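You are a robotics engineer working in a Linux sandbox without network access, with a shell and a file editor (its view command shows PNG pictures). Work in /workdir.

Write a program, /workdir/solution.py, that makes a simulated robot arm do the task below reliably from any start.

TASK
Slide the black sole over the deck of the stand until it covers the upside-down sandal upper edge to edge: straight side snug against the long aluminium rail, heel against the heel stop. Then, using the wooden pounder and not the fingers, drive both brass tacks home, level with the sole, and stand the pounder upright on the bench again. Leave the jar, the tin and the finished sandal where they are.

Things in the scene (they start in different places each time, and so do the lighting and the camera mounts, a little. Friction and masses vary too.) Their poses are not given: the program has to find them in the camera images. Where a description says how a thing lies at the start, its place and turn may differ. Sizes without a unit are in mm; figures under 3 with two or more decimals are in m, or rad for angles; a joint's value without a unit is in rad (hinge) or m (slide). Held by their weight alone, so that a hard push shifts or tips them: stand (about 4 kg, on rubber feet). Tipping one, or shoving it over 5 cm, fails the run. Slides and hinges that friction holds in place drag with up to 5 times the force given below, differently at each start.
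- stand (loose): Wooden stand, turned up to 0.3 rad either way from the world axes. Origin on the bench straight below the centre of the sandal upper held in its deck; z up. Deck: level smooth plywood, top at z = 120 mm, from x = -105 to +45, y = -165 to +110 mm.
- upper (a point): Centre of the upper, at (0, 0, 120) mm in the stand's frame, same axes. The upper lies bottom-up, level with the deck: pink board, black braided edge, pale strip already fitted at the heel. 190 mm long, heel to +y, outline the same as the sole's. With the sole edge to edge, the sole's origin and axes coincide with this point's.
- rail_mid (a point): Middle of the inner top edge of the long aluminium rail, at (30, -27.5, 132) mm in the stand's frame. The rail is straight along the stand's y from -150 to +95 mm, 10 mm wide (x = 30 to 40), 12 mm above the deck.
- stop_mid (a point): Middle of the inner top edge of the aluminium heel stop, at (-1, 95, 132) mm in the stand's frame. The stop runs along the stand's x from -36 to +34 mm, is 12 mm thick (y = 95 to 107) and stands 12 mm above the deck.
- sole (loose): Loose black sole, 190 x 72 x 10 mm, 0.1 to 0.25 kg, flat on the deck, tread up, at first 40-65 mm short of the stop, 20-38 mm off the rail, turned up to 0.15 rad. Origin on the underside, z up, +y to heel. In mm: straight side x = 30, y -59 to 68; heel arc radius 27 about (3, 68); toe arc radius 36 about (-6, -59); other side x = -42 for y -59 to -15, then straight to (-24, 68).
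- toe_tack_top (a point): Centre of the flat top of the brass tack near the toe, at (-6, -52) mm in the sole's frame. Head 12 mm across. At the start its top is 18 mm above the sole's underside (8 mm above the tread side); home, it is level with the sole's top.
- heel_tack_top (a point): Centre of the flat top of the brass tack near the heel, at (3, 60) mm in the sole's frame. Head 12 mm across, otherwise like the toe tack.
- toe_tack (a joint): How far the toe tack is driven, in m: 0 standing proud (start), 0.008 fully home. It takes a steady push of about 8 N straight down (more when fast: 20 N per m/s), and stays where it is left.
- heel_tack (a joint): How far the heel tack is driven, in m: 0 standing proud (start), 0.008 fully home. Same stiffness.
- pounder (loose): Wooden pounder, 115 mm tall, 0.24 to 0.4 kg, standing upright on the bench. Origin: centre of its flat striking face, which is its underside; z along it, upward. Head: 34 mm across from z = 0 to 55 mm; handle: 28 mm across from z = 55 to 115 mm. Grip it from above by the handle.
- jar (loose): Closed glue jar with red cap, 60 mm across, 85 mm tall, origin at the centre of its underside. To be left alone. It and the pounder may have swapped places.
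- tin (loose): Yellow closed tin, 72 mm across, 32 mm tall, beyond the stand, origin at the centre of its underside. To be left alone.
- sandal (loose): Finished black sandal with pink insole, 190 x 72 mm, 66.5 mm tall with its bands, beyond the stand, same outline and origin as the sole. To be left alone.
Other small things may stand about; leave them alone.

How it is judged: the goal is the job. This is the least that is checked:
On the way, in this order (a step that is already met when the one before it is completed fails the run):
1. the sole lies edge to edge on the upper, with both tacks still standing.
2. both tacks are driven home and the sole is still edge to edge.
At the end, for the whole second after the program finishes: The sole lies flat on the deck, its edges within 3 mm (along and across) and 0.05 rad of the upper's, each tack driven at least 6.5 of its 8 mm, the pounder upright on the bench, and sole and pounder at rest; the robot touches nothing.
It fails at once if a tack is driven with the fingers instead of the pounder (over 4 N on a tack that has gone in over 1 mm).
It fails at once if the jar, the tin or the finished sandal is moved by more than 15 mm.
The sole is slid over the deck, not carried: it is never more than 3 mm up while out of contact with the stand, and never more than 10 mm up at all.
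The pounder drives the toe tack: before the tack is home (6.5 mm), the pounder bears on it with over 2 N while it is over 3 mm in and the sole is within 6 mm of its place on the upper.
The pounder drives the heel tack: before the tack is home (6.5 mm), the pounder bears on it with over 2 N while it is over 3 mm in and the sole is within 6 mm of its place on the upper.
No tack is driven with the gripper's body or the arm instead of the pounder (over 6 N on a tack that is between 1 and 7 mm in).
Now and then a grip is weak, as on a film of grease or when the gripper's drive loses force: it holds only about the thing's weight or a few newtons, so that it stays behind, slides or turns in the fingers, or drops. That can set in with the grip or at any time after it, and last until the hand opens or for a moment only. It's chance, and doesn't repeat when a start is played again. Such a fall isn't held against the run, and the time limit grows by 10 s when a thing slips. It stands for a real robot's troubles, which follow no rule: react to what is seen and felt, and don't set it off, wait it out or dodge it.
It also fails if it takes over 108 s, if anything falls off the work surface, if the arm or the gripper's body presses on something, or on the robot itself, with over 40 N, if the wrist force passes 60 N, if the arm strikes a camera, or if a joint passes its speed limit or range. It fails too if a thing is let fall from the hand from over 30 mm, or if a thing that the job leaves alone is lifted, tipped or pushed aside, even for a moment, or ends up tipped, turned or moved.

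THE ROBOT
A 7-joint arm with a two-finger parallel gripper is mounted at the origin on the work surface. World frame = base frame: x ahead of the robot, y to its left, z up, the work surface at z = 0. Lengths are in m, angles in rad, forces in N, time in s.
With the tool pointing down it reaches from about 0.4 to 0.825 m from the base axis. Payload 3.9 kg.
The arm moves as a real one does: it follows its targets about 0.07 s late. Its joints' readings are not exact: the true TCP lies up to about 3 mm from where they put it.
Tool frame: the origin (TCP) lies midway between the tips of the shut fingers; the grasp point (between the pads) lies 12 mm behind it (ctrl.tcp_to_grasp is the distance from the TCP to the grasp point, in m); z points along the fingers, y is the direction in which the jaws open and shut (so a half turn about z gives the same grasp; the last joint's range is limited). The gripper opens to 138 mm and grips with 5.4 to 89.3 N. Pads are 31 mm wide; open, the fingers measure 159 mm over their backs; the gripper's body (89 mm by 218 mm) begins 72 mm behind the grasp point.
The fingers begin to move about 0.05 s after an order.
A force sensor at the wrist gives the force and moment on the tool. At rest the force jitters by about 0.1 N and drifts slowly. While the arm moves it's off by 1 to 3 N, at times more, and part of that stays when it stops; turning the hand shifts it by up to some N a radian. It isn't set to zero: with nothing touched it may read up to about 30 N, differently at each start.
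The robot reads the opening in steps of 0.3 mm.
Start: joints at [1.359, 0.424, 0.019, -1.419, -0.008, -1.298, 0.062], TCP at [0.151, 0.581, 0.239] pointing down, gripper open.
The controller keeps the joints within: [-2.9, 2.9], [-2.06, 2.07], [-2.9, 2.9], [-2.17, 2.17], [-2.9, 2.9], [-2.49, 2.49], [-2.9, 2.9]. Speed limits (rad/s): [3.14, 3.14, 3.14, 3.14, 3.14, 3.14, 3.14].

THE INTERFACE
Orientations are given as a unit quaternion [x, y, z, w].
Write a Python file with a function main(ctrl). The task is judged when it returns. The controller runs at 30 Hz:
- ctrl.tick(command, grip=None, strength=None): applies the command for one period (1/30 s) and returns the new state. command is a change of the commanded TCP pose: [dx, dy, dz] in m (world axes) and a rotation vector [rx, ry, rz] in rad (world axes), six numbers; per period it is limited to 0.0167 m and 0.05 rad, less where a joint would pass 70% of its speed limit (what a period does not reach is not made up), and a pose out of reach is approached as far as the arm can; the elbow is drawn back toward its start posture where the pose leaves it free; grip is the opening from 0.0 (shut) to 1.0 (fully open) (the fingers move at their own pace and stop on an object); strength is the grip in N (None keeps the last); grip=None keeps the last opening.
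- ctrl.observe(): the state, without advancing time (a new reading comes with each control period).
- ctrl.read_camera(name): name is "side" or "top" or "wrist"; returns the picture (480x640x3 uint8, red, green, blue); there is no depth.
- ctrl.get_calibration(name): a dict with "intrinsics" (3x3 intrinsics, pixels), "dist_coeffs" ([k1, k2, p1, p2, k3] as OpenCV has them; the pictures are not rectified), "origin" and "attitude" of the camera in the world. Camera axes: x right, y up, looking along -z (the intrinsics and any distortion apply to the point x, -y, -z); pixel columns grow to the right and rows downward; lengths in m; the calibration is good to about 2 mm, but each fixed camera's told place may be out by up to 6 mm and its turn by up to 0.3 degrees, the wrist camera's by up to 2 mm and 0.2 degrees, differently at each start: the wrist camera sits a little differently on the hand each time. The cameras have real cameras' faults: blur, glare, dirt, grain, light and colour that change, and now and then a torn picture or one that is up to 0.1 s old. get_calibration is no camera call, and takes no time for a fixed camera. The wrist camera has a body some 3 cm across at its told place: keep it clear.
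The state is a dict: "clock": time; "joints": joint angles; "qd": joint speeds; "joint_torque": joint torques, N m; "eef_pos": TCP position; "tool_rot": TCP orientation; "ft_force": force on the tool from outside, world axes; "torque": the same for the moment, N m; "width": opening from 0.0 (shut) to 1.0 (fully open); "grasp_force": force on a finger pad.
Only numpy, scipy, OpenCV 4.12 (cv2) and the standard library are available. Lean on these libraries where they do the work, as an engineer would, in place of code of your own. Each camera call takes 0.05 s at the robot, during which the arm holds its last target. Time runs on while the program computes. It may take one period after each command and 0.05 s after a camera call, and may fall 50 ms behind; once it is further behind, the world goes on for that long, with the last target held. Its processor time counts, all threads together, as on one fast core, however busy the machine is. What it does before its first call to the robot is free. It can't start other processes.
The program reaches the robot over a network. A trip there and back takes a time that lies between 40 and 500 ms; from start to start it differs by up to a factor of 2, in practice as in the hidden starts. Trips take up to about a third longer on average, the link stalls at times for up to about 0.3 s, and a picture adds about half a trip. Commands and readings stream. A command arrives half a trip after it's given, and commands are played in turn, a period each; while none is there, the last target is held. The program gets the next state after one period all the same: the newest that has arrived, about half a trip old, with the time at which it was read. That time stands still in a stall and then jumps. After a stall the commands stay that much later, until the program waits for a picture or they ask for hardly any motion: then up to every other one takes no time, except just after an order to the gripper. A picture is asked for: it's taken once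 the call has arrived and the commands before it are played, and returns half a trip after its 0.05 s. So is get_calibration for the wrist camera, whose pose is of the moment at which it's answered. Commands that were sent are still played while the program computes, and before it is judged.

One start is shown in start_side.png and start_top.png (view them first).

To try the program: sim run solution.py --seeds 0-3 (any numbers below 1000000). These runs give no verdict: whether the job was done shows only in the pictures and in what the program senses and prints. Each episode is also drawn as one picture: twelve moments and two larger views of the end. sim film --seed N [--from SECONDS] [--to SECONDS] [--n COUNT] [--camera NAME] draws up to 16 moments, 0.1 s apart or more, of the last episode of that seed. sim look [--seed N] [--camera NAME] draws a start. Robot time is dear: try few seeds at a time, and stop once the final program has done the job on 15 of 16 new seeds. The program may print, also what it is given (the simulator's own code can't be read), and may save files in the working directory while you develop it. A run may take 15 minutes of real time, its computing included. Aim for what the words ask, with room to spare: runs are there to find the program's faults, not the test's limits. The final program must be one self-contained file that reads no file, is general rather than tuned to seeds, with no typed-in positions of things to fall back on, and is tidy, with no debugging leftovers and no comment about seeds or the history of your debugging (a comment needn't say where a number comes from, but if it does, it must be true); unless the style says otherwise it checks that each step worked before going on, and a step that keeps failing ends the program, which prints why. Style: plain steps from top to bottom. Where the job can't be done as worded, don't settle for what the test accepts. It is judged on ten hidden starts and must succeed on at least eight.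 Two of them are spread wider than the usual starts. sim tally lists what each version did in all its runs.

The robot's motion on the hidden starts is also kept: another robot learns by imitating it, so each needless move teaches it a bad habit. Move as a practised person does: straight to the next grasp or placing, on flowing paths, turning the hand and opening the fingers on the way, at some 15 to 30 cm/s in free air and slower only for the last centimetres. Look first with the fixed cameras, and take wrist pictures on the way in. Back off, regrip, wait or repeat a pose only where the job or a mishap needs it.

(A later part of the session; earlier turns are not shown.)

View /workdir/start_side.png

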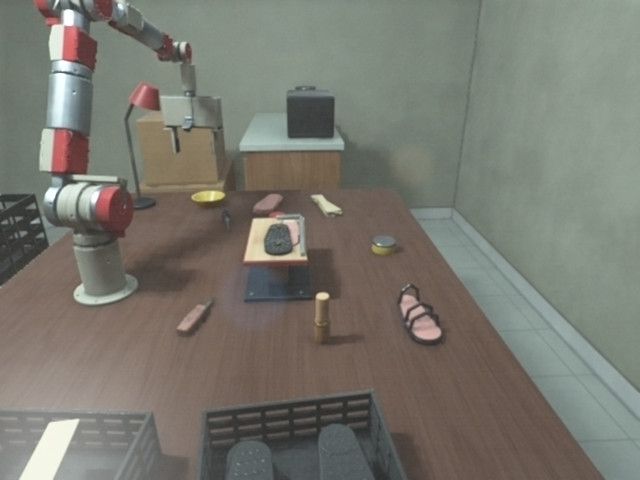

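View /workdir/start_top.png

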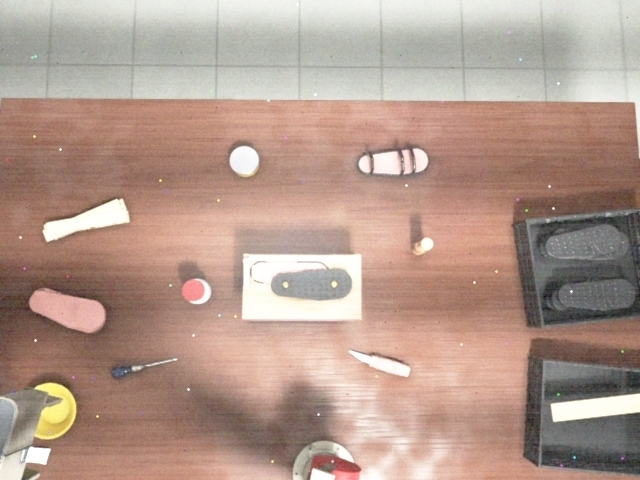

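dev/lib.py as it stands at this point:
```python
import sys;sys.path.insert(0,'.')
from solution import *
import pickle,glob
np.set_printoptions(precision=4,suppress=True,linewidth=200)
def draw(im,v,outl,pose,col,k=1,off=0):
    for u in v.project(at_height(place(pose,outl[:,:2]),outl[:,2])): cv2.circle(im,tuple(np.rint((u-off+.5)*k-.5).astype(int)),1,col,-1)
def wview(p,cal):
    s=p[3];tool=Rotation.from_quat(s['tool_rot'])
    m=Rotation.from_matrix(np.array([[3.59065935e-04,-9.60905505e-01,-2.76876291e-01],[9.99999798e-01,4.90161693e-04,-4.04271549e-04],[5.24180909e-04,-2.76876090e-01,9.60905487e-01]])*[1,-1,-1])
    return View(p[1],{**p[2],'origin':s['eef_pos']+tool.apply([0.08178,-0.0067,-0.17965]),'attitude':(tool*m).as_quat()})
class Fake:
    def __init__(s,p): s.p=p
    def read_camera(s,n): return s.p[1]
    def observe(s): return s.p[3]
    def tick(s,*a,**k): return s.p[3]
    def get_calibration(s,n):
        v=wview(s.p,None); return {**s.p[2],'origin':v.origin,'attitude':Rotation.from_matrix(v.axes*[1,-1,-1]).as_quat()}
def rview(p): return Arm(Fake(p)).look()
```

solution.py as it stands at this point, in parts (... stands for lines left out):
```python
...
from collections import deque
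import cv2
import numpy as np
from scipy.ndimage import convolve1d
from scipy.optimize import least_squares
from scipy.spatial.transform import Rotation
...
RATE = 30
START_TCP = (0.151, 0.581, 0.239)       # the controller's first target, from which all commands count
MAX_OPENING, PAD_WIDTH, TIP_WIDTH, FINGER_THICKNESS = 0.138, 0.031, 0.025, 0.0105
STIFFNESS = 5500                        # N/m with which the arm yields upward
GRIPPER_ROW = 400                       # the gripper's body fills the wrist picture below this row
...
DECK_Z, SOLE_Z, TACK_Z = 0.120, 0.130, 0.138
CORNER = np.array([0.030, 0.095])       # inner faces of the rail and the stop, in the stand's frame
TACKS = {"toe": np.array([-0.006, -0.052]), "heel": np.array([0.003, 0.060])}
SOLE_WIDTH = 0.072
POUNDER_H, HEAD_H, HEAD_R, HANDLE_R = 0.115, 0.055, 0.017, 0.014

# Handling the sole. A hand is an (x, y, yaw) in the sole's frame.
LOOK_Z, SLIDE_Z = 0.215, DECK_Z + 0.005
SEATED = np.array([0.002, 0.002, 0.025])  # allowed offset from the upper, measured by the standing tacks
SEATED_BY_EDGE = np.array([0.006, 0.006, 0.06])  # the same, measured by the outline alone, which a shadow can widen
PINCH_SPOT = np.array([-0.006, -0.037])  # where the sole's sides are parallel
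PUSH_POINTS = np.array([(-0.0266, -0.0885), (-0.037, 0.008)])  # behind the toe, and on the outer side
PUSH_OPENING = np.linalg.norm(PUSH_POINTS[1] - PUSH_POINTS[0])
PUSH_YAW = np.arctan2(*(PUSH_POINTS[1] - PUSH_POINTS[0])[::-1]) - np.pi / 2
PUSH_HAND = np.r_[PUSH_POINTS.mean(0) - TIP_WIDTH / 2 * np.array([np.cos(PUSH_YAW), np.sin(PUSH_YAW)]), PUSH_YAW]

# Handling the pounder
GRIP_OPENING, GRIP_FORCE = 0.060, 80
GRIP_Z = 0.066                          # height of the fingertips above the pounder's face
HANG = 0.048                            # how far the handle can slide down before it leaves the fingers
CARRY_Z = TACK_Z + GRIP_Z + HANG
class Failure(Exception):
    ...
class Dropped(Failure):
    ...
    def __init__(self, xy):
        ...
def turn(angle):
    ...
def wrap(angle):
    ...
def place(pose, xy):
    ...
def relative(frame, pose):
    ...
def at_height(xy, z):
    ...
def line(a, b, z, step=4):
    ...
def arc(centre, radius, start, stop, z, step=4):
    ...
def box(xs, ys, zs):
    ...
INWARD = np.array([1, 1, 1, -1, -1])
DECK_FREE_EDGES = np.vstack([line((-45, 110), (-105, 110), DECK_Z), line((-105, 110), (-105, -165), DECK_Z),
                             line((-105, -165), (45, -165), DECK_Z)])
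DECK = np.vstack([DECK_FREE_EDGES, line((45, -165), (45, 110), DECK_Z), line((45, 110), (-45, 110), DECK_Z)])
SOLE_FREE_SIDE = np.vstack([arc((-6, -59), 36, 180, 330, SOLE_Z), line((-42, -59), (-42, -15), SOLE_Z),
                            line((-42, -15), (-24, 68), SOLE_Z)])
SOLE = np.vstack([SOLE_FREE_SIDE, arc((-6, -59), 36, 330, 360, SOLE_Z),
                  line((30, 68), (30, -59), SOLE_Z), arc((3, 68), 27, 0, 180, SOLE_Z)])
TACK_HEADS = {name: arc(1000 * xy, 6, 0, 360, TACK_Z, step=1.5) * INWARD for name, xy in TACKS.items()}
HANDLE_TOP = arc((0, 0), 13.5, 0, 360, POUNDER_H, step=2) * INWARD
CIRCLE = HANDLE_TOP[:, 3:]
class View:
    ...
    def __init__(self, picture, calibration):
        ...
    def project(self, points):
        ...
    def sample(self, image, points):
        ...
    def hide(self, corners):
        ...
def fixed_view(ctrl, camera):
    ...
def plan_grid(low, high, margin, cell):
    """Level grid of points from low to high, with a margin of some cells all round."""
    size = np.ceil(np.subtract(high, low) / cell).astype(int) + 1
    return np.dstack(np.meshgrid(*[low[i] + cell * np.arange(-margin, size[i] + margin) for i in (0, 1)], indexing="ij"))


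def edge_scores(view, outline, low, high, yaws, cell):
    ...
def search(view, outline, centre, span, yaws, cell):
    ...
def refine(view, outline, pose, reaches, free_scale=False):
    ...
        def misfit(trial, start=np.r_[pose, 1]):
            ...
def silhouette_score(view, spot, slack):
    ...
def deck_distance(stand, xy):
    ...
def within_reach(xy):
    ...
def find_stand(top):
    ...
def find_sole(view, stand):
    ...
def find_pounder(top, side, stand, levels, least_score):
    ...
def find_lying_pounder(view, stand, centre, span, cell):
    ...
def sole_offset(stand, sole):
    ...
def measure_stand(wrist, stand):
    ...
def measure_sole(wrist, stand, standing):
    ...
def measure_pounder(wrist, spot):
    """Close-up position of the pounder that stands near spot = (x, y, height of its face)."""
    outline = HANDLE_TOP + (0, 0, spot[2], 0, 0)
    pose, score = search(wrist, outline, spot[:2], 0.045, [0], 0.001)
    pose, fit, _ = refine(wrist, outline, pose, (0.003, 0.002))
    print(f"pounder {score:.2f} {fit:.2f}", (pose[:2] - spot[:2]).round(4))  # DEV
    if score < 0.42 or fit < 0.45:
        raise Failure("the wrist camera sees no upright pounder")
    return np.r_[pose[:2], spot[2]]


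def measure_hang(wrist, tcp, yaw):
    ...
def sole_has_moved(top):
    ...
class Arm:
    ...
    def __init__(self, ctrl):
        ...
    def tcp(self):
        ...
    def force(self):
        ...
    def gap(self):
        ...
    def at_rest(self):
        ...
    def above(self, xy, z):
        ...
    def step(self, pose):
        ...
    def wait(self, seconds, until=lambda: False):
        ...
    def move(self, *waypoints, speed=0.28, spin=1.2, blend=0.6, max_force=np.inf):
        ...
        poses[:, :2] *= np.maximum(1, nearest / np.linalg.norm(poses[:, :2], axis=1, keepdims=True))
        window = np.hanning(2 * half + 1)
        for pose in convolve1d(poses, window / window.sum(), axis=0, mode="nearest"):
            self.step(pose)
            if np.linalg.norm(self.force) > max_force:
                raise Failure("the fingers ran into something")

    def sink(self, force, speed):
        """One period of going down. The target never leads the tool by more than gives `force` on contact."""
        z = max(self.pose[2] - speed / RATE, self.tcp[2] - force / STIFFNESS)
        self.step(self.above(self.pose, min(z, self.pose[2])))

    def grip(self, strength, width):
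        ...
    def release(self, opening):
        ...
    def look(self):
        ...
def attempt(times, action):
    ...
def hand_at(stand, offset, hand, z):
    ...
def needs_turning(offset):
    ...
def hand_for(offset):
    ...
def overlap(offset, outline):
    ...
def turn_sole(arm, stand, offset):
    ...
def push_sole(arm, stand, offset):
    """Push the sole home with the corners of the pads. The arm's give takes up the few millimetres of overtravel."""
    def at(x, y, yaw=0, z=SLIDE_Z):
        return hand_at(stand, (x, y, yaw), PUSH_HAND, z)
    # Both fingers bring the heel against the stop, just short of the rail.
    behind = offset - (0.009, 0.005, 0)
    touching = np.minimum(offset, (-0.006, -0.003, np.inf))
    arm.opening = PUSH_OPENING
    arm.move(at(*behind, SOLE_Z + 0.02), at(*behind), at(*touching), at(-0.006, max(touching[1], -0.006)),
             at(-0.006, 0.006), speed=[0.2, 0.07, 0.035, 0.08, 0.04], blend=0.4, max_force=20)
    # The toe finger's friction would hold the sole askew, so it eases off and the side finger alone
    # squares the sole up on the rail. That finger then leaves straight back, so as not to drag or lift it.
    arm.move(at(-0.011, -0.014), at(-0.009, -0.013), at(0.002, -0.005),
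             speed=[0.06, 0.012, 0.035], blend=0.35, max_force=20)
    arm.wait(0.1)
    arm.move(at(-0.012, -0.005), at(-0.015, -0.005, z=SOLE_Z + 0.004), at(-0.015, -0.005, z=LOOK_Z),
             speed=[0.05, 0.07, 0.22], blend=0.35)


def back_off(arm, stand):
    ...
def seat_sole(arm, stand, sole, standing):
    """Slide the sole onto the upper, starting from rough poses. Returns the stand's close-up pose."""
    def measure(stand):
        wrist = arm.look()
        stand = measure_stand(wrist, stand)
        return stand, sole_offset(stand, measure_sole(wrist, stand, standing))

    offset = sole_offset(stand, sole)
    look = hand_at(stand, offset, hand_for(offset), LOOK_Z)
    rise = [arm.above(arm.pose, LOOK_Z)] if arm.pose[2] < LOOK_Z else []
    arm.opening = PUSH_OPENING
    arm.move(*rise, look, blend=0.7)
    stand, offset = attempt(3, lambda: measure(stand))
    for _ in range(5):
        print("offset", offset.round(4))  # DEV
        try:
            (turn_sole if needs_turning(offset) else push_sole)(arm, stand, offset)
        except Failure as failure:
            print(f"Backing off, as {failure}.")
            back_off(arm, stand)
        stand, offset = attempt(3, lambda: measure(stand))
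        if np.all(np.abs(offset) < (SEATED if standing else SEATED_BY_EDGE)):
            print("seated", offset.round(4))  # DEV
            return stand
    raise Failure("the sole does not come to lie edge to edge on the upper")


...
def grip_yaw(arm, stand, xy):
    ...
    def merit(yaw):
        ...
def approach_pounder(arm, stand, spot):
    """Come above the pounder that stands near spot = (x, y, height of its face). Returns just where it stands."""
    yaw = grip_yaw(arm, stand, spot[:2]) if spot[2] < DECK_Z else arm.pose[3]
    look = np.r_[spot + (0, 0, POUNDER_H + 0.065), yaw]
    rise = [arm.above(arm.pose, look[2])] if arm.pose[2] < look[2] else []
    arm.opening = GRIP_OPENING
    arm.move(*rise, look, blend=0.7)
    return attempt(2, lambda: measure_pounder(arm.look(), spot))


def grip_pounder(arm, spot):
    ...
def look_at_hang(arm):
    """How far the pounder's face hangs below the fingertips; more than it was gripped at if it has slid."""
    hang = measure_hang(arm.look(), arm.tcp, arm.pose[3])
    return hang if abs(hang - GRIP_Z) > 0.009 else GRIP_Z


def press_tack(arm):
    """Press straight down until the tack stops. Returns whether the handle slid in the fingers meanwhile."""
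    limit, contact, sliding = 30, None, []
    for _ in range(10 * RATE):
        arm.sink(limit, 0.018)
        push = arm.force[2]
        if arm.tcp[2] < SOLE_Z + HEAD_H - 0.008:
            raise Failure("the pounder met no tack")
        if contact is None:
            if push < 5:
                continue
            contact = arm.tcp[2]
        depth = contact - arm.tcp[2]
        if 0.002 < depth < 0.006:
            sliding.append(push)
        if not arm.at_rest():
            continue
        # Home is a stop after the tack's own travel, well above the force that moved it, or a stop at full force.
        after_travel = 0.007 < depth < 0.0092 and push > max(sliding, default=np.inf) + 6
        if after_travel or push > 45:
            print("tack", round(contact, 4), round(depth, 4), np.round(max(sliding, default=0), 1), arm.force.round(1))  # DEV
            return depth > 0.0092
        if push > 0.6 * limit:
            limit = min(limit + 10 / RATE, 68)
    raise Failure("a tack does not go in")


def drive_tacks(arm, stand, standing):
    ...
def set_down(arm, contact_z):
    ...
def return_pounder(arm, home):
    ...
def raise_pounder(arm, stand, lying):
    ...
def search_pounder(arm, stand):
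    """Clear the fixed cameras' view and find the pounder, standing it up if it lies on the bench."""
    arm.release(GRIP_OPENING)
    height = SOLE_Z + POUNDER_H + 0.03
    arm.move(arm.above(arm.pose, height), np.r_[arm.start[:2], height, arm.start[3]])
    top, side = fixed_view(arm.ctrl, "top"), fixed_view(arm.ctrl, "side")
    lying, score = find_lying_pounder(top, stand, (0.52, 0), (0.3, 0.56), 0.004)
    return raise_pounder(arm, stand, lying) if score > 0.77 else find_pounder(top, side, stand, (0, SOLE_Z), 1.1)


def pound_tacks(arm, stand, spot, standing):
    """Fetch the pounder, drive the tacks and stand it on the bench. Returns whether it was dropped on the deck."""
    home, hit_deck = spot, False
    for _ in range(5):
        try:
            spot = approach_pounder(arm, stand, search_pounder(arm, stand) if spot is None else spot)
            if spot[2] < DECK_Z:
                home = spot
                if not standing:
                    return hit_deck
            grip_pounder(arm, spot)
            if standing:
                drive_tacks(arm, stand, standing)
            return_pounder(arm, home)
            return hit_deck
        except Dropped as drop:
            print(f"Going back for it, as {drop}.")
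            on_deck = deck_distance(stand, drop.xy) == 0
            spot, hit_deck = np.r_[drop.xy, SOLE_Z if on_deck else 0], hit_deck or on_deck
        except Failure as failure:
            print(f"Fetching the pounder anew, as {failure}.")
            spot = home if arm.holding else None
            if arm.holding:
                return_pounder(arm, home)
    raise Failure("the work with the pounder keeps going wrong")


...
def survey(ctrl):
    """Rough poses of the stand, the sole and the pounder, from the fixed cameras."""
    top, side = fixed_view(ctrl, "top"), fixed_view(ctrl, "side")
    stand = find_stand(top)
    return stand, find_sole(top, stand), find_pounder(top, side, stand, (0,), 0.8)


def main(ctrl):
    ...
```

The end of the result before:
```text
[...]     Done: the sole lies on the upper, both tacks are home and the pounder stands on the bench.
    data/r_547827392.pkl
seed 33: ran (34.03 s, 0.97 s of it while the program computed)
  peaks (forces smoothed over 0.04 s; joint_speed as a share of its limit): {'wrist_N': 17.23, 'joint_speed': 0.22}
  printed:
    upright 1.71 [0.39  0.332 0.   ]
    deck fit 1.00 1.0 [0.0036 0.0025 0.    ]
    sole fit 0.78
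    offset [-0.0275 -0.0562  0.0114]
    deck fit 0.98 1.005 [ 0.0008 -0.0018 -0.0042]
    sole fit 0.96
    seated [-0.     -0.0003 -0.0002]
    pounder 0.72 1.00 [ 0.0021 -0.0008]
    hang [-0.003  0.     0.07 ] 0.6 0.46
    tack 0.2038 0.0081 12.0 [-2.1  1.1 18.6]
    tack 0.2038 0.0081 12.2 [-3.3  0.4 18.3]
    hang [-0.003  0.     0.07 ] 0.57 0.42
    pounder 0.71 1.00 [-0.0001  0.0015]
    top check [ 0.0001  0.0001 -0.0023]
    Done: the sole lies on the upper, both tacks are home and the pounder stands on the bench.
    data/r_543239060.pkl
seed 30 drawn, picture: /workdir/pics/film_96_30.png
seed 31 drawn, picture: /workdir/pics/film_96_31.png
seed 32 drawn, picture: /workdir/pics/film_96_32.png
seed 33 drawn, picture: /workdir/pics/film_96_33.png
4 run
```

```bash
cd /workdir && cp solution.py dev/v_dev.py && python3 - <<'EOF'
s=open('solution.py').read()
def rep(a,b):
    global s
    assert s.count(a)==1,(s.count(a),a)
    s=s.replace(a,b)
rep('''            print("seated", offset.round(4))  # DEV
''','''            print(f"The sole lies {1000 * np.linalg.norm(offset[:2]):.1f} mm and {abs(offset[2]):.3f} rad from its place.")
''')
a=s.index('            print("tack"'); b=s.index("\n",a)
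s=s[:a]+'            print(f"The tack stopped after {1000 * depth:.1f} mm, at {push:.0f} N.")'+s[b:]
s="".join(l for l in s.splitlines(True) if "# DEV" not in l)
rep("return hang if abs(hang - GRIP_Z) > 0.009 else GRIP_Z","return hang if hang > GRIP_Z + 0.009 else GRIP_Z")
rep('''            print(f"The sole lies {1000 * np.linalg.norm(offset[:2]):.1f} mm and {abs(offset[2]):.3f} rad from its place.")''',
'''            print(f"The sole is seated, to {1000 * np.linalg.norm(offset[:2]):.1f} mm and {abs(offset[2]):.3f} rad.")''')
rep('''SEATED = np.array([0.002, 0.002, 0.025])  # allowed offset from the upper, measured by the standing tacks
SEATED_BY_EDGE = np.array([0.006, 0.006, 0.06])  # the same, measured by the outline alone, which a shadow can widen
PINCH_SPOT = np.array([-0.006, -0.037])  # where''','''SEATED = np.array([0.002, 0.002, 0.025])         # allowed offset from the upper, measured by the standing tacks
SEATED_BY_EDGE = np.array([0.006, 0.006, 0.06])  # the same, measured by the outline alone, which a shadow can widen
PINCH_SPOT = np.array([-0.006, -0.037])          # where''')
rep('''    return np.dstack(np.meshgrid(*[low[i] + cell * np.arange(-margin, size[i] + margin) for i in (0, 1)], indexing="ij"))
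''','''    axes = [low[i] + cell * np.arange(-margin, size[i] + margin) for i in (0, 1)]
    return np.dstack(np.meshgrid(*axes, indexing="ij"))
''')
rep('''    look = hand_at(stand, offset, hand_for(offset), LOOK_Z)
    rise = [arm.above(arm.pose, LOOK_Z)] if arm.pose[2] < LOOK_Z else []
    arm.opening = PUSH_OPENING
    arm.move(*rise, look, blend=0.7)
''','''    arm.opening = PUSH_OPENING
    arm.travel(hand_at(stand, offset, hand_for(offset), LOOK_Z))
''')
rep('''    look = np.r_[spot + (0, 0, POUNDER_H + 0.065), yaw]
    rise = [arm.above(arm.pose, look[2])] if arm.pose[2] < look[2] else []
    arm.opening = GRIP_OPENING
    arm.move(*rise, look, blend=0.7)
''','''    arm.opening = GRIP_OPENING
    arm.travel(np.r_[spot + (0, 0, POUNDER_H + 0.065), yaw])
''')
rep('''    height = SOLE_Z + POUNDER_H + 0.03
    arm.move(arm.above(arm.pose, height), np.r_[arm.start[:2], height, arm.start[3]])
''','''    arm.travel(np.r_[arm.start[:2], SOLE_Z + POUNDER_H + 0.03, arm.start[3]])
''')
rep('''    def sink(self''','''    def travel(self, pose):
        """Go to a pose through free air, rising first if it is higher up."""
        rise = [self.above(self.pose, pose[2])] if pose[2] > self.pose[2] else []
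        self.move(*rise, pose, blend=0.7)

    def sink(self''')
rep('''            spot = approach_pounder(arm, stand, search_pounder(arm, stand) if spot is None else spot)
''','''            if spot is None:
                spot = search_pounder(arm, stand)
            spot = approach_pounder(arm, stand, spot)
''')
rep('''    return raise_pounder(arm, stand, lying) if score > 0.77 else find_pounder(top, side, stand, (0, SOLE_Z), 1.1)
''','''    if score > 0.77:
        return raise_pounder(arm, stand, lying)
    return find_pounder(top, side, stand, levels=(0, SOLE_Z), least_score=1.1)
''')
rep("find_pounder(top, side, stand, (0,), 0.8)","find_pounder(top, side, stand, levels=(0,), least_score=0.8)")
rep('''            spot = home if arm.holding else None
            if arm.holding:
                return_pounder(arm, home)
''','''            spot = None
            if arm.holding:
                return_pounder(arm, home)
                spot = home
''')
open('solution.py','w').write(s)
EOF
awk 'length>120{print FILENAME": "FNR}' solution.py; python3 -m pyflakes solution.py; grep -n -i "dev\|seed" solution.py; for w in $(grep -o '^def [a-z_]*\|^[A-Z_]\{3,\}' solution.py | sed 's/def //'); do [ $(grep -c "\b$w\b" solution.py) -lt 2 ] && echo unused $w; done; sed -n '/^def seat_sole/,$p' solution.py
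```

```text
unused main
def seat_sole(arm, stand, sole, standing):
    """Slide the sole onto the upper, starting from rough poses. Returns the stand's close-up pose."""
    def measure(stand):
        wrist = arm.look()
        stand = measure_stand(wrist, stand)
        return stand, sole_offset(stand, measure_sole(wrist, stand, standing))

    offset = sole_offset(stand, sole)
    arm.opening = PUSH_OPENING
    arm.travel(hand_at(stand, offset, hand_for(offset), LOOK_Z))
    stand, offset = attempt(3, lambda: measure(stand))
    for _ in range(5):
        try:
            (turn_sole if needs_turning(offset) else push_sole)(arm, stand, offset)
        except Failure as failure:
            print(f"Backing off, as {failure}.")
            back_off(arm, stand)
        stand, offset = attempt(3, lambda: measure(stand))
        if np.all(np.abs(offset) < (SEATED if standing else SEATED_BY_EDGE)):
            print(f"The sole is seated, to {1000 * np.linalg.norm(offset[:2]):.1f} mm and {abs(offset[2]):.3f} rad.")
            return stand
    raise Failure("the sole does not come to lie edge to edge on the upper")


# ---------------------------------------------------------------- the pounder

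def grip_yaw(arm, stand, xy):
    """The yaw nearest the present one at which the gripper does not overhang the deck."""
    footprint = box((-0.03, 0, 0.03), np.linspace(-0.11, 0.11, 11), [0])[:, :2]
    yaws = arm.pose[3] + np.arange(-1.8, 1.81, 0.1)
    yaws = yaws[np.abs(yaws - np.arctan2(xy[1], xy[0])) < 2.4]

    def merit(yaw):
        clearance = deck_distance(stand, place(np.r_[xy, yaw], footprint))
        return np.minimum(clearance, 0.015).mean() - 1e-5 * abs(yaw - arm.pose[3])
    return max(yaws, key=merit)


def approach_pounder(arm, stand, spot):
    """Come above the pounder that stands near spot = (x, y, height of its face). Returns just where it stands."""
    yaw = grip_yaw(arm, stand, spot[:2]) if spot[2] < DECK_Z else arm.pose[3]
    arm.opening = GRIP_OPENING
    arm.travel(np.r_[spot + (0, 0, POUNDER_H + 0.065), yaw])
    return attempt(2, lambda: measure_pounder(arm.look(), spot))


def grip_pounder(arm, spot):
    arm.move(arm.above(spot, spot[2] + POUNDER_H + 0.02), arm.above(spot, spot[2] + GRIP_Z),
             speed=[0.2, 0.14], blend=0.4, max_force=15)
    arm.grip(GRIP_FORCE, 2 * HANDLE_R)
    arm.holding = True


def look_at_hang(arm):
    """How far the pounder's face hangs below the fingertips; more than it was gripped at if it has slid."""
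    hang = measure_hang(arm.look(), arm.tcp, arm.pose[3])
    return hang if hang > GRIP_Z + 0.009 else GRIP_Z


def press_tack(arm):
    """Press straight down until the tack stops. Returns whether the handle slid in the fingers meanwhile."""
    limit, contact, sliding = 30, None, []
    for _ in range(10 * RATE):
        arm.sink(limit, 0.018)
        push = arm.force[2]
        if arm.tcp[2] < SOLE_Z + HEAD_H - 0.008:
            raise Failure("the pounder met no tack")
        if contact is None:
            if push < 5:
                continue
            contact = arm.tcp[2]
        depth = contact - arm.tcp[2]
        if 0.002 < depth < 0.006:
            sliding.append(push)
        if not arm.at_rest():
            continue
        # Home is a stop after the tack's own travel, well above the force that moved it, or a stop at full force.
        after_travel = 0.007 < depth < 0.0092 and push > max(sliding, default=np.inf) + 6
        if after_travel or push > 45:
            print(f"The tack stopped after {1000 * depth:.1f} mm, at {push:.0f} N.")
            return depth > 0.0092
        if push > 0.6 * limit:
            limit = min(limit + 10 / RATE, 68)
    raise Failure("a tack does not go in")


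def drive_tacks(arm, stand, standing):
    """Drive the tacks named in `standing`, nearest first, and strike them off the list."""
    order = sorted(standing, key=lambda name: np.linalg.norm(place(stand, TACKS[name]) - arm.pose[:2]))
    arm.move(arm.above(arm.pose, CARRY_Z), arm.above(place(stand, TACKS[order[0]]), CARRY_Z))
    top = TACK_Z + look_at_hang(arm)
    for name in order:
        xy = place(stand, TACKS[name])
        if name == order[0]:
            arm.move(arm.above(xy, min(top + 0.005, CARRY_Z)), speed=0.12, blend=0.4)
        else:
            arm.move(arm.above(arm.pose, top + 0.015), arm.above(xy, top + 0.015), arm.above(xy, top + 0.003),
                     speed=[0.12, 0.18, 0.05], blend=0.5)
        slid = press_tack(arm)
        standing.remove(name)
        top = arm.tcp[2] + TACK_Z - SOLE_Z
        if slid or abs(top - TACK_Z - GRIP_Z) > 0.006:
            print("The handle slid in the fingers: taking a new grip.")
            arm.release(2 * HANDLE_R + 0.02)
            arm.move(arm.above(xy, SOLE_Z + GRIP_Z), speed=0.08, blend=0.3)
            arm.grip(GRIP_FORCE, 2 * HANDLE_R)
            arm.holding, top = True, TACK_Z + GRIP_Z


def set_down(arm, contact_z):
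    """Lower what is held onto the bench, which it should meet with the fingertips at `contact_z`, and let go."""
    arm.move(arm.above(arm.pose, min(contact_z + 0.004, arm.pose[2])), speed=0.12, blend=0.4)
    for _ in range(8 * RATE):
        arm.sink(22, 0.014)
        if arm.force[2] > 4 or arm.tcp[2] < HEAD_H - 0.006:
            break
    arm.release(GRIP_OPENING)


def return_pounder(arm, home):
    """Stand the pounder where it was taken from, and see that it stays up."""
    lift = [arm.above(arm.pose, CARRY_Z), arm.above(home, CARRY_Z)] if arm.pose[2] > DECK_Z else []
    arm.move(*lift, arm.above(home, GRIP_Z + HANG + 0.004))
    set_down(arm, look_at_hang(arm))
    arm.move(arm.above(home, POUNDER_H + 0.055), speed=0.2, blend=0.5)
    attempt(2, lambda: measure_pounder(arm.look(), home))


def raise_pounder(arm, stand, lying):
    """Stand a fallen pounder up: pinched lightly by the end of its handle, it pivots on its rim. Returns its place."""
    bearing = np.arctan2(lying[1], lying[0])
    yaw = bearing + wrap(2 * (lying[2] - bearing)) / 2
    arm.opening = 0.1
    arm.move(np.r_[lying[:2], LOOK_Z, yaw], np.r_[lying[:2], DECK_Z + 0.045, yaw])
    lying, score = find_lying_pounder(arm.look(), stand, lying[:2], 0.025, 0.0015)
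    if score < 0.45:
        raise Failure("the wrist camera does not make out the fallen pounder")
    yaw += wrap(2 * (lying[2] - yaw)) / 2
    pivot = np.array([POUNDER_H - 0.007, HEAD_R])  # from the rim on the bench to the pinch: along, up
    swing = [turn(angle) @ pivot + (0.005 - POUNDER_H / 2, -0.009) for angle in np.linspace(0, 1.62, 12)]
    waypoints = [np.r_[place(lying, (along, 0)), z, yaw] for along, z in swing]
    for pose in waypoints:
        extent = (0.05, 0.115) if pose[2] < 0.06 else (0.02, 0.07)  # the gripper's body, or only its fingers
        corners = box((-1, 0, 1), np.linspace(-1, 1, 7), [0])[:, :2] * extent
        if deck_distance(stand, place(pose[[0, 1, 3]], corners)).min() == 0:
            raise Failure("the fallen pounder lies too close to the stand to be gripped")
    arm.opening = 0.05
    arm.move(np.r_[waypoints[0][:2], 0.1, yaw], waypoints[0] + (0, 0, 0.03, 0), waypoints[0],
             speed=[0.2, 0.15, 0.06], blend=0.5, max_force=15)
    arm.grip(6, 2 * HANDLE_R)
    arm.move(*waypoints[1:], speed=0.08, max_force=25)
    arm.wait(0.3)
    arm.release(GRIP_OPENING)
    arm.move(arm.above(arm.pose, POUNDER_H + 0.065), speed=0.2)
    return np.r_[place(lying, (-POUNDER_H / 2 - HEAD_R, 0)), 0]


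def search_pounder(arm, stand):
    """Clear the fixed cameras' view and find the pounder, standing it up if it lies on the bench."""
    arm.release(GRIP_OPENING)
    arm.travel(np.r_[arm.start[:2], SOLE_Z + POUNDER_H + 0.03, arm.start[3]])
    top, side = fixed_view(arm.ctrl, "top"), fixed_view(arm.ctrl, "side")
    lying, score = find_lying_pounder(top, stand, (0.52, 0), (0.3, 0.56), 0.004)
    if score > 0.77:
        return raise_pounder(arm, stand, lying)
    return find_pounder(top, side, stand, levels=(0, SOLE_Z), least_score=1.1)


def pound_tacks(arm, stand, spot, standing):
    """Fetch the pounder, drive the tacks and stand it on the bench. Returns whether it was dropped on the deck."""
    home, hit_deck = spot, False
    for _ in range(5):
        try:
            if spot is None:
                spot = search_pounder(arm, stand)
            spot = approach_pounder(arm, stand, spot)
            if spot[2] < DECK_Z:
                home = spot
                if not standing:
                    return hit_deck
            grip_pounder(arm, spot)
            if standing:
                drive_tacks(arm, stand, standing)
            return_pounder(arm, home)
            return hit_deck
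        except Dropped as drop:
            print(f"Going back for it, as {drop}.")
            on_deck = deck_distance(stand, drop.xy) == 0
            spot, hit_deck = np.r_[drop.xy, SOLE_Z if on_deck else 0], hit_deck or on_deck
        except Failure as failure:
            print(f"Fetching the pounder anew, as {failure}.")
            spot = None
            if arm.holding:
                return_pounder(arm, home)
                spot = home
    raise Failure("the work with the pounder keeps going wrong")


# ---------------------------------------------------------------- the job

def survey(ctrl):
    """Rough poses of the stand, the sole and the pounder, from the fixed cameras."""
    top, side = fixed_view(ctrl, "top"), fixed_view(ctrl, "side")
    stand = find_stand(top)
    return stand, find_sole(top, stand), find_pounder(top, side, stand, levels=(0,), least_score=0.8)


def main(ctrl):
    cv2.setNumThreads(1)
    standing = list(TACKS)
    try:
        stand, sole, pounder = attempt(3, lambda: survey(ctrl))
        arm = Arm(ctrl)
        stand = seat_sole(arm, stand, sole, standing)
        hit_deck = pound_tacks(arm, stand, pounder, standing)
        if hit_deck or sole_has_moved(fixed_view(ctrl, "top")):
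            print("The sole may have shifted: taking a closer look.")
            seat_sole(arm, stand, stand, standing)
        print("Done: the sole lies on the upper, both tacks are home and the pounder stands on the bench.")
    except Failure as failure:
        print(f"Stopped, as {failure}.")
```

```bash
cd /workdir && python3 - <<'EOF'
s=open('solution.py').read()
def rep(a,b):
    global s
    assert s.count(a)==1,(s.count(a),a)
    s=s.replace(a,b)
rep("push > max(sliding, default=np.inf) + 6","push > max(16, max(sliding, default=np.inf) + 6)")
rep('''        stand = find_stand(top)
    except Failure:
        return False
    offset = relative(stand, find_sole(top, stand))
''','''        stand = find_stand(top)
        offset = relative(stand, find_sole(top, stand))
    except Failure:
        return False
''')
open('solution.py','w').write(s)
EOF
sim run solution.py --seeds 200-203
```

```text
seed 200: ran (73.98 s, 1.66 s of it while the program computed)
  peaks (forces smoothed over 0.04 s; joint_speed as a share of its limit): {'wrist_N': 16.27, 'joint_speed': 0.42}
  printed:
    The sole is seated, to 0.2 mm and 0.002 rad.
    The tack stopped after 8.1 mm, at 19 N.
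    The tack stopped after 8.1 mm, at 19 N.
    Once more, as the wrist camera sees no upright pounder.
    Fetching the pounder anew, as the wrist camera sees no upright pounder.
    Once more, as the wrist camera sees no upright pounder.
    Fetching the pounder anew, as the wrist camera sees no upright pounder.
    Once more, as the wrist camera sees no upright pounder.
    Fetching the pounder anew, as the wrist camera sees no upright pounder.
    Once more, as the wrist camera sees no upright pounder.
    Fetching the pounder anew, as the wrist camera sees no upright pounder.
    Once more, as the wrist camera sees no upright pounder.
    Fetching the pounder anew, as the wrist camera sees no upright pounder.
    Stopped, as the work with the pounder keeps going wrong.
seed 201: ran (31.83 s, 0.94 s of it while the program computed)
  peaks (forces smoothed over 0.04 s; joint_speed as a share of its limit): {'wrist_N': 27.14, 'joint_speed': 0.23}
  printed:
    The sole is seated, to 0.3 mm and 0.001 rad.
    The tack stopped after 8.1 mm, at 21 N.
    The tack stopped after 8.1 mm, at 22 N.
    Done: the sole lies on the upper, both tacks are home and the pounder stands on the bench.
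seed 202: ran (33.57 s, 1.0 s of it while the program computed)
  peaks (forces smoothed over 0.04 s; joint_speed as a share of its limit): {'wrist_N': 19.64, 'joint_speed': 0.21}
  printed:
    The sole is seated, to 0.3 mm and 0.001 rad.
    The tack stopped after 8.1 mm, at 19 N.
    The tack stopped after 8.2 mm, at 21 N.
    Done: the sole lies on the upper, both tacks are home and the pounder stands on the bench.
seed 203: ran (32.15 s, 0.92 s of it while the program computed)
  peaks (forces smoothed over 0.04 s; joint_speed as a share of its limit): {'wrist_N': 22.53, 'joint_speed': 0.39}
  printed:
    The sole is seated, to 0.2 mm and 0.000 rad.
    The tack stopped after 8.1 mm, at 19 N.
    The tack stopped after 8.1 mm, at 17 N.
    Done: the sole lies on the upper, both tacks are home and the pounder stands on the bench.
seed 200 drawn, picture: /workdir/pics/film_100_200.png
seed 201 drawn, picture: /workdir/pics/film_100_201.png
seed 202 drawn, picture: /workdir/pics/film_100_202.png
seed 203 drawn, picture: /workdir/pics/film_100_203.png
4 run
```

View /workdir/pics/film_100_200.png

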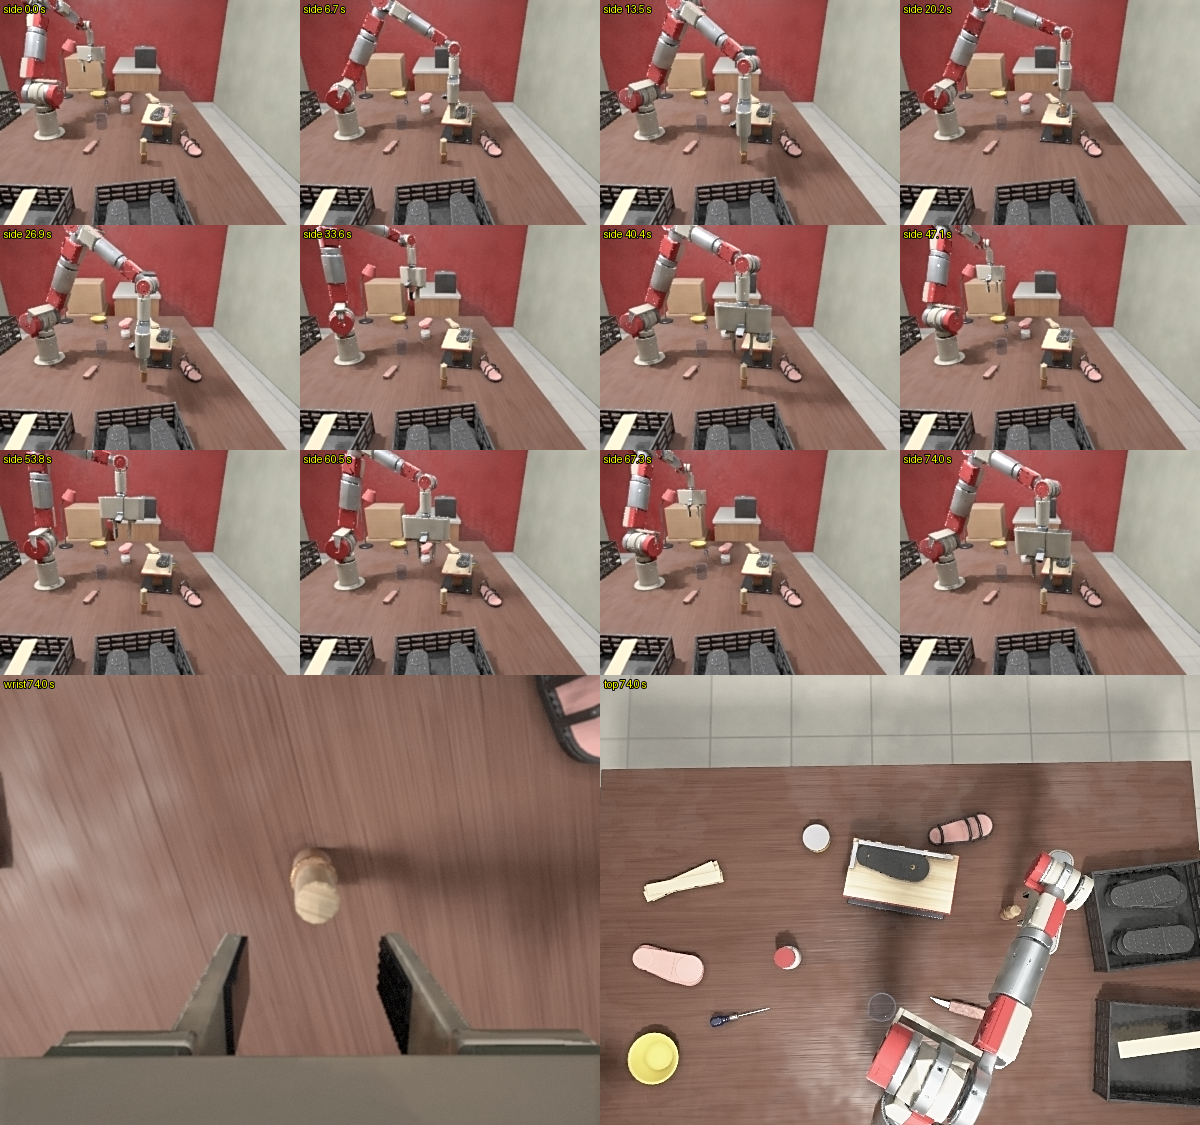

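```bash
cd /workdir && (sed 's/for _ in range(5):\n        try:\n            if spot/X/' solution.py | python3 -c "
import sys;s=sys.stdin.read();print(s.replace('''range(5):
        try:
            if spot''','''range(2):
        try:
            if spot'''))"; cat dev/wrap.py) > dev/logged.py; sim run dev/logged.py --seeds 200 | tail -6
cat > dev/t13.py <<'EOF'
from lib import *
import os,copy
rows=[];tiles=[];neg=[]
def fit(w,spot):
    outline = HANDLE_TOP
    pose, score = search(w, outline, spot[:2], 0.045, [0], 0.001)
    pose, f, _ = refine(w, outline, pose, (0.003, 0.002)); return pose[:2],score,f
for f in sorted(glob.glob('data/r_*'),key=os.path.getmtime):
    P=pickle.load(open(f,'rb'))[1]
    for p in P:
        if p[0]=='wrist' and .4<p[3]['width']<.47 and .16<p[3]['eef_pos'][2]<.19:
            w=rview(p); g=w.grey.copy(); y=cv2.GaussianBlur(w.yellow,(0,0),1.0); c=np.array(p[3]['eef_pos'])
            o=[];n=[]
            for im in (g,y,g+2*y,g+4*y):
                w.grey=im; o.append(fit(w,c)); n.append(fit(w,c+np.r_[turn(np.arctan2(*Rotation.from_quat(p[3]['tool_rot']).apply([1,0,0])[1::-1]))@(0.02,.07),0])[1:])
            rows.append([[s,ff,1e3*np.linalg.norm(xy-o[0][0])] for xy,s,ff in o]); neg.append(n)
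            if min(r[1] for r in o[::2])<.68: print(f[7:-4],np.array(rows[-1]).round(2).tolist())
r=np.array(rows); print(len(r)); print(np.percentile(r,[0,5,50,95,100],axis=0).round(2).transpose(1,2,0)); print(np.percentile(np.array(neg),[50,90,100],axis=0).round(2).transpose(1,2,0))
EOF
python3 dev/t13.py
```

```text
    The tack stopped after 8.0 mm, at 18 N.
    Once more, as the wrist camera sees no upright pounder.
    Done: the sole lies on the upper, both tacks are home and the pounder stands on the bench.
    data/r_725298901.pkl
seed 200 drawn, picture: /workdir/pics/film_101_200.png
1 run
588114057 [[0.63, 0.95, 0.0], [0.59, 0.9, 0.13], [0.72, 0.95, 0.08], [0.71, 0.93, 0.1]]
588114057 [[0.67, 0.9, 0.0], [0.58, 0.93, 0.15], [0.71, 0.9, 0.08], [0.7, 0.9, 0.1]]
740264483 [[0.75, 1.0, 0.0], [0.36, 0.83, 17.11], [0.65, 1.0, 0.05], [0.52, 0.98, 0.05]]
769213236 [[0.62, 0.98, 0.0], [0.41, 0.98, 0.1], [0.65, 0.98, 0.02], [0.63, 0.95, 0.04]]
56190550 [[0.71, 1.0, 0.0], [0.31, 0.83, 16.57], [0.64, 1.0, 0.02], [0.57, 1.0, 0.03]]
383453162 [[0.68, 0.95, 0.0], [0.79, 1.0, 0.16], [0.78, 0.98, 0.09], [0.82, 0.98, 0.12]]
673130137 [[0.6, 0.74, 0.0], [0.52, 0.83, 18.08], [0.54, 0.69, 17.41], [0.55, 0.76, 17.63]]
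673130137 [[0.59, 0.74, 0.0], [0.48, 0.71, 17.52], [0.51, 0.71, 17.2], [0.52, 0.64, 17.26]]
680485776 [[0.52, 0.74, 0.0], [0.28, 0.62, 26.67], [0.42, 0.62, 15.76], [0.3, 0.66, 26.86]]
680485776 [[0.53, 0.81, 0.0], [0.3, 0.67, 27.32], [0.37, 0.5, 17.58], [0.33, 0.67, 64.58]]
703783411 [[0.78, 0.81, 0.0], [0.52, 0.71, 16.61], [0.61, 0.76, 0.1], [0.53, 0.74, 22.31]]
703783411 [[0.79, 0.83, 0.0], [0.57, 0.67, 23.98], [0.64, 0.79, 0.09], [0.59, 0.69, 23.98]]
708676058 [[0.66, 0.95, 0.0], [0.79, 1.0, 0.4], [0.74, 1.0, 0.31], [0.77, 1.0, 0.34]]
549126409 [[0.67, 0.95, 0.0], [0.37, 0.86, 15.93], [0.6, 0.93, 0.27], [0.53, 0.88, 0.22]]
549126409 [[0.57, 0.69, 0.0], [0.37, 0.81, 17.12], [0.56, 0.86, 0.4], [0.5, 0.88, 0.28]]
725298901 [[0.47, 1.0, 0.0], [0.22, 0.64, 16.13], [0.3, 0.98, 0.05], [0.29, 0.67, 15.84]]
725298901 [[0.39, 1.0, 0.0], [0.15, 0.83, 41.1], [0.28, 0.62, 16.26], [0.25, 0.62, 16.39]]
725298901 [[0.43, 1.0, 0.0], [0.18, 0.86, 35.42], [0.28, 0.98, 0.17], [0.26, 0.62, 22.17]]
99
[[[ 0.39  0.57  0.78  0.86  0.86]
  [ 0.69  0.78  0.98  1.    1.  ]
  [ 0.    0.    0.    0.    0.  ]]

 [[ 0.15  0.29  0.63  0.85  0.86]
  [ 0.57  0.64  0.86  1.    1.  ]
  [ 0.04  0.08  0.21 23.66 41.1 ]]

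 [[ 0.28  0.5   0.78  0.88  0.89]
  [ 0.5   0.74  0.98  1.    1.  ]
  [ 0.    0.02  0.05  1.94 17.58]]

 [[ 0.25  0.48  0.76  0.89  0.9 ]
  [ 0.62  0.67  0.98  1.    1.  ]
  [ 0.02  0.03  0.08 18.08 64.58]]]
[[[0.24 0.3  0.84]
  [0.71 0.81 0.95]]

 [[0.17 0.22 0.25]
  [0.79 0.9  0.95]]

 [[0.24 0.3  0.77]
  [0.74 0.83 0.95]]

 [[0.23 0.29 0.68]
  [0.76 0.86 0.95]]]
```

```bash
cd /workdir && python3 - <<'EOF'
s=open('solution.py').read()
def rep(a,b):
    global s
    assert s.count(a)==1,(s.count(a),a)
    s=s.replace(a,b)
rep('''    if score < 0.42 or fit < 0.45:
''','''    # In shade the handle's top is faint, so less is asked of a match close to where it is expected.
    if score < 0.27 + 3.5 * np.linalg.norm(pose[:2] - spot[:2]) or fit < 0.45:
''')
rep('''                spot = search_pounder(arm, stand)
            spot = approach_pounder(arm, stand, spot)
''','''                spot = search_pounder(arm, stand)
            spot = approach_pounder(arm, stand, spot)
''')
open('solution.py','w').write(s)
EOF
cat > dev/t14.py <<'EOF'
from lib import *
import os
rng=np.random.default_rng(0); n=fp=0; tn=tp=0
for f in sorted(glob.glob('data/r_*'),key=os.path.getmtime):
    P=pickle.load(open(f,'rb'))[1]
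    for p in P:
        if p[0]=='wrist' and .4<p[3]['width']<.47 and .16<p[3]['eef_pos'][2]<.19:
            w=rview(p); c=np.r_[p[3]['eef_pos'][:2],0]; tn+=1
            try: t=measure_pounder(w,c); tp+=1
            except Failure: print('miss',f); continue
            yaw=np.arctan2(*Rotation.from_quat(p[3]['tool_rot']).apply([1,0,0])[1::-1])
            for d in ((.02,.07),(.02,-.07)):
                q=t+np.r_[turn(yaw)@d,0]; n+=1
                try: r=measure_pounder(w,q); fp+=1; print(f,(r-q).round(3),(r-t).round(3))
                except Failure: pass
print(tp,tn,fp,n)
EOF
python3 dev/t14.py
```

```text
data/r_549126409.pkl [ 0.014 -0.04   0.   ] [ 0.045 -0.105  0.   ]
data/r_549126409.pkl [ 0.014 -0.037  0.   ] [ 0.045 -0.103  0.   ]
99 99 2 198
```

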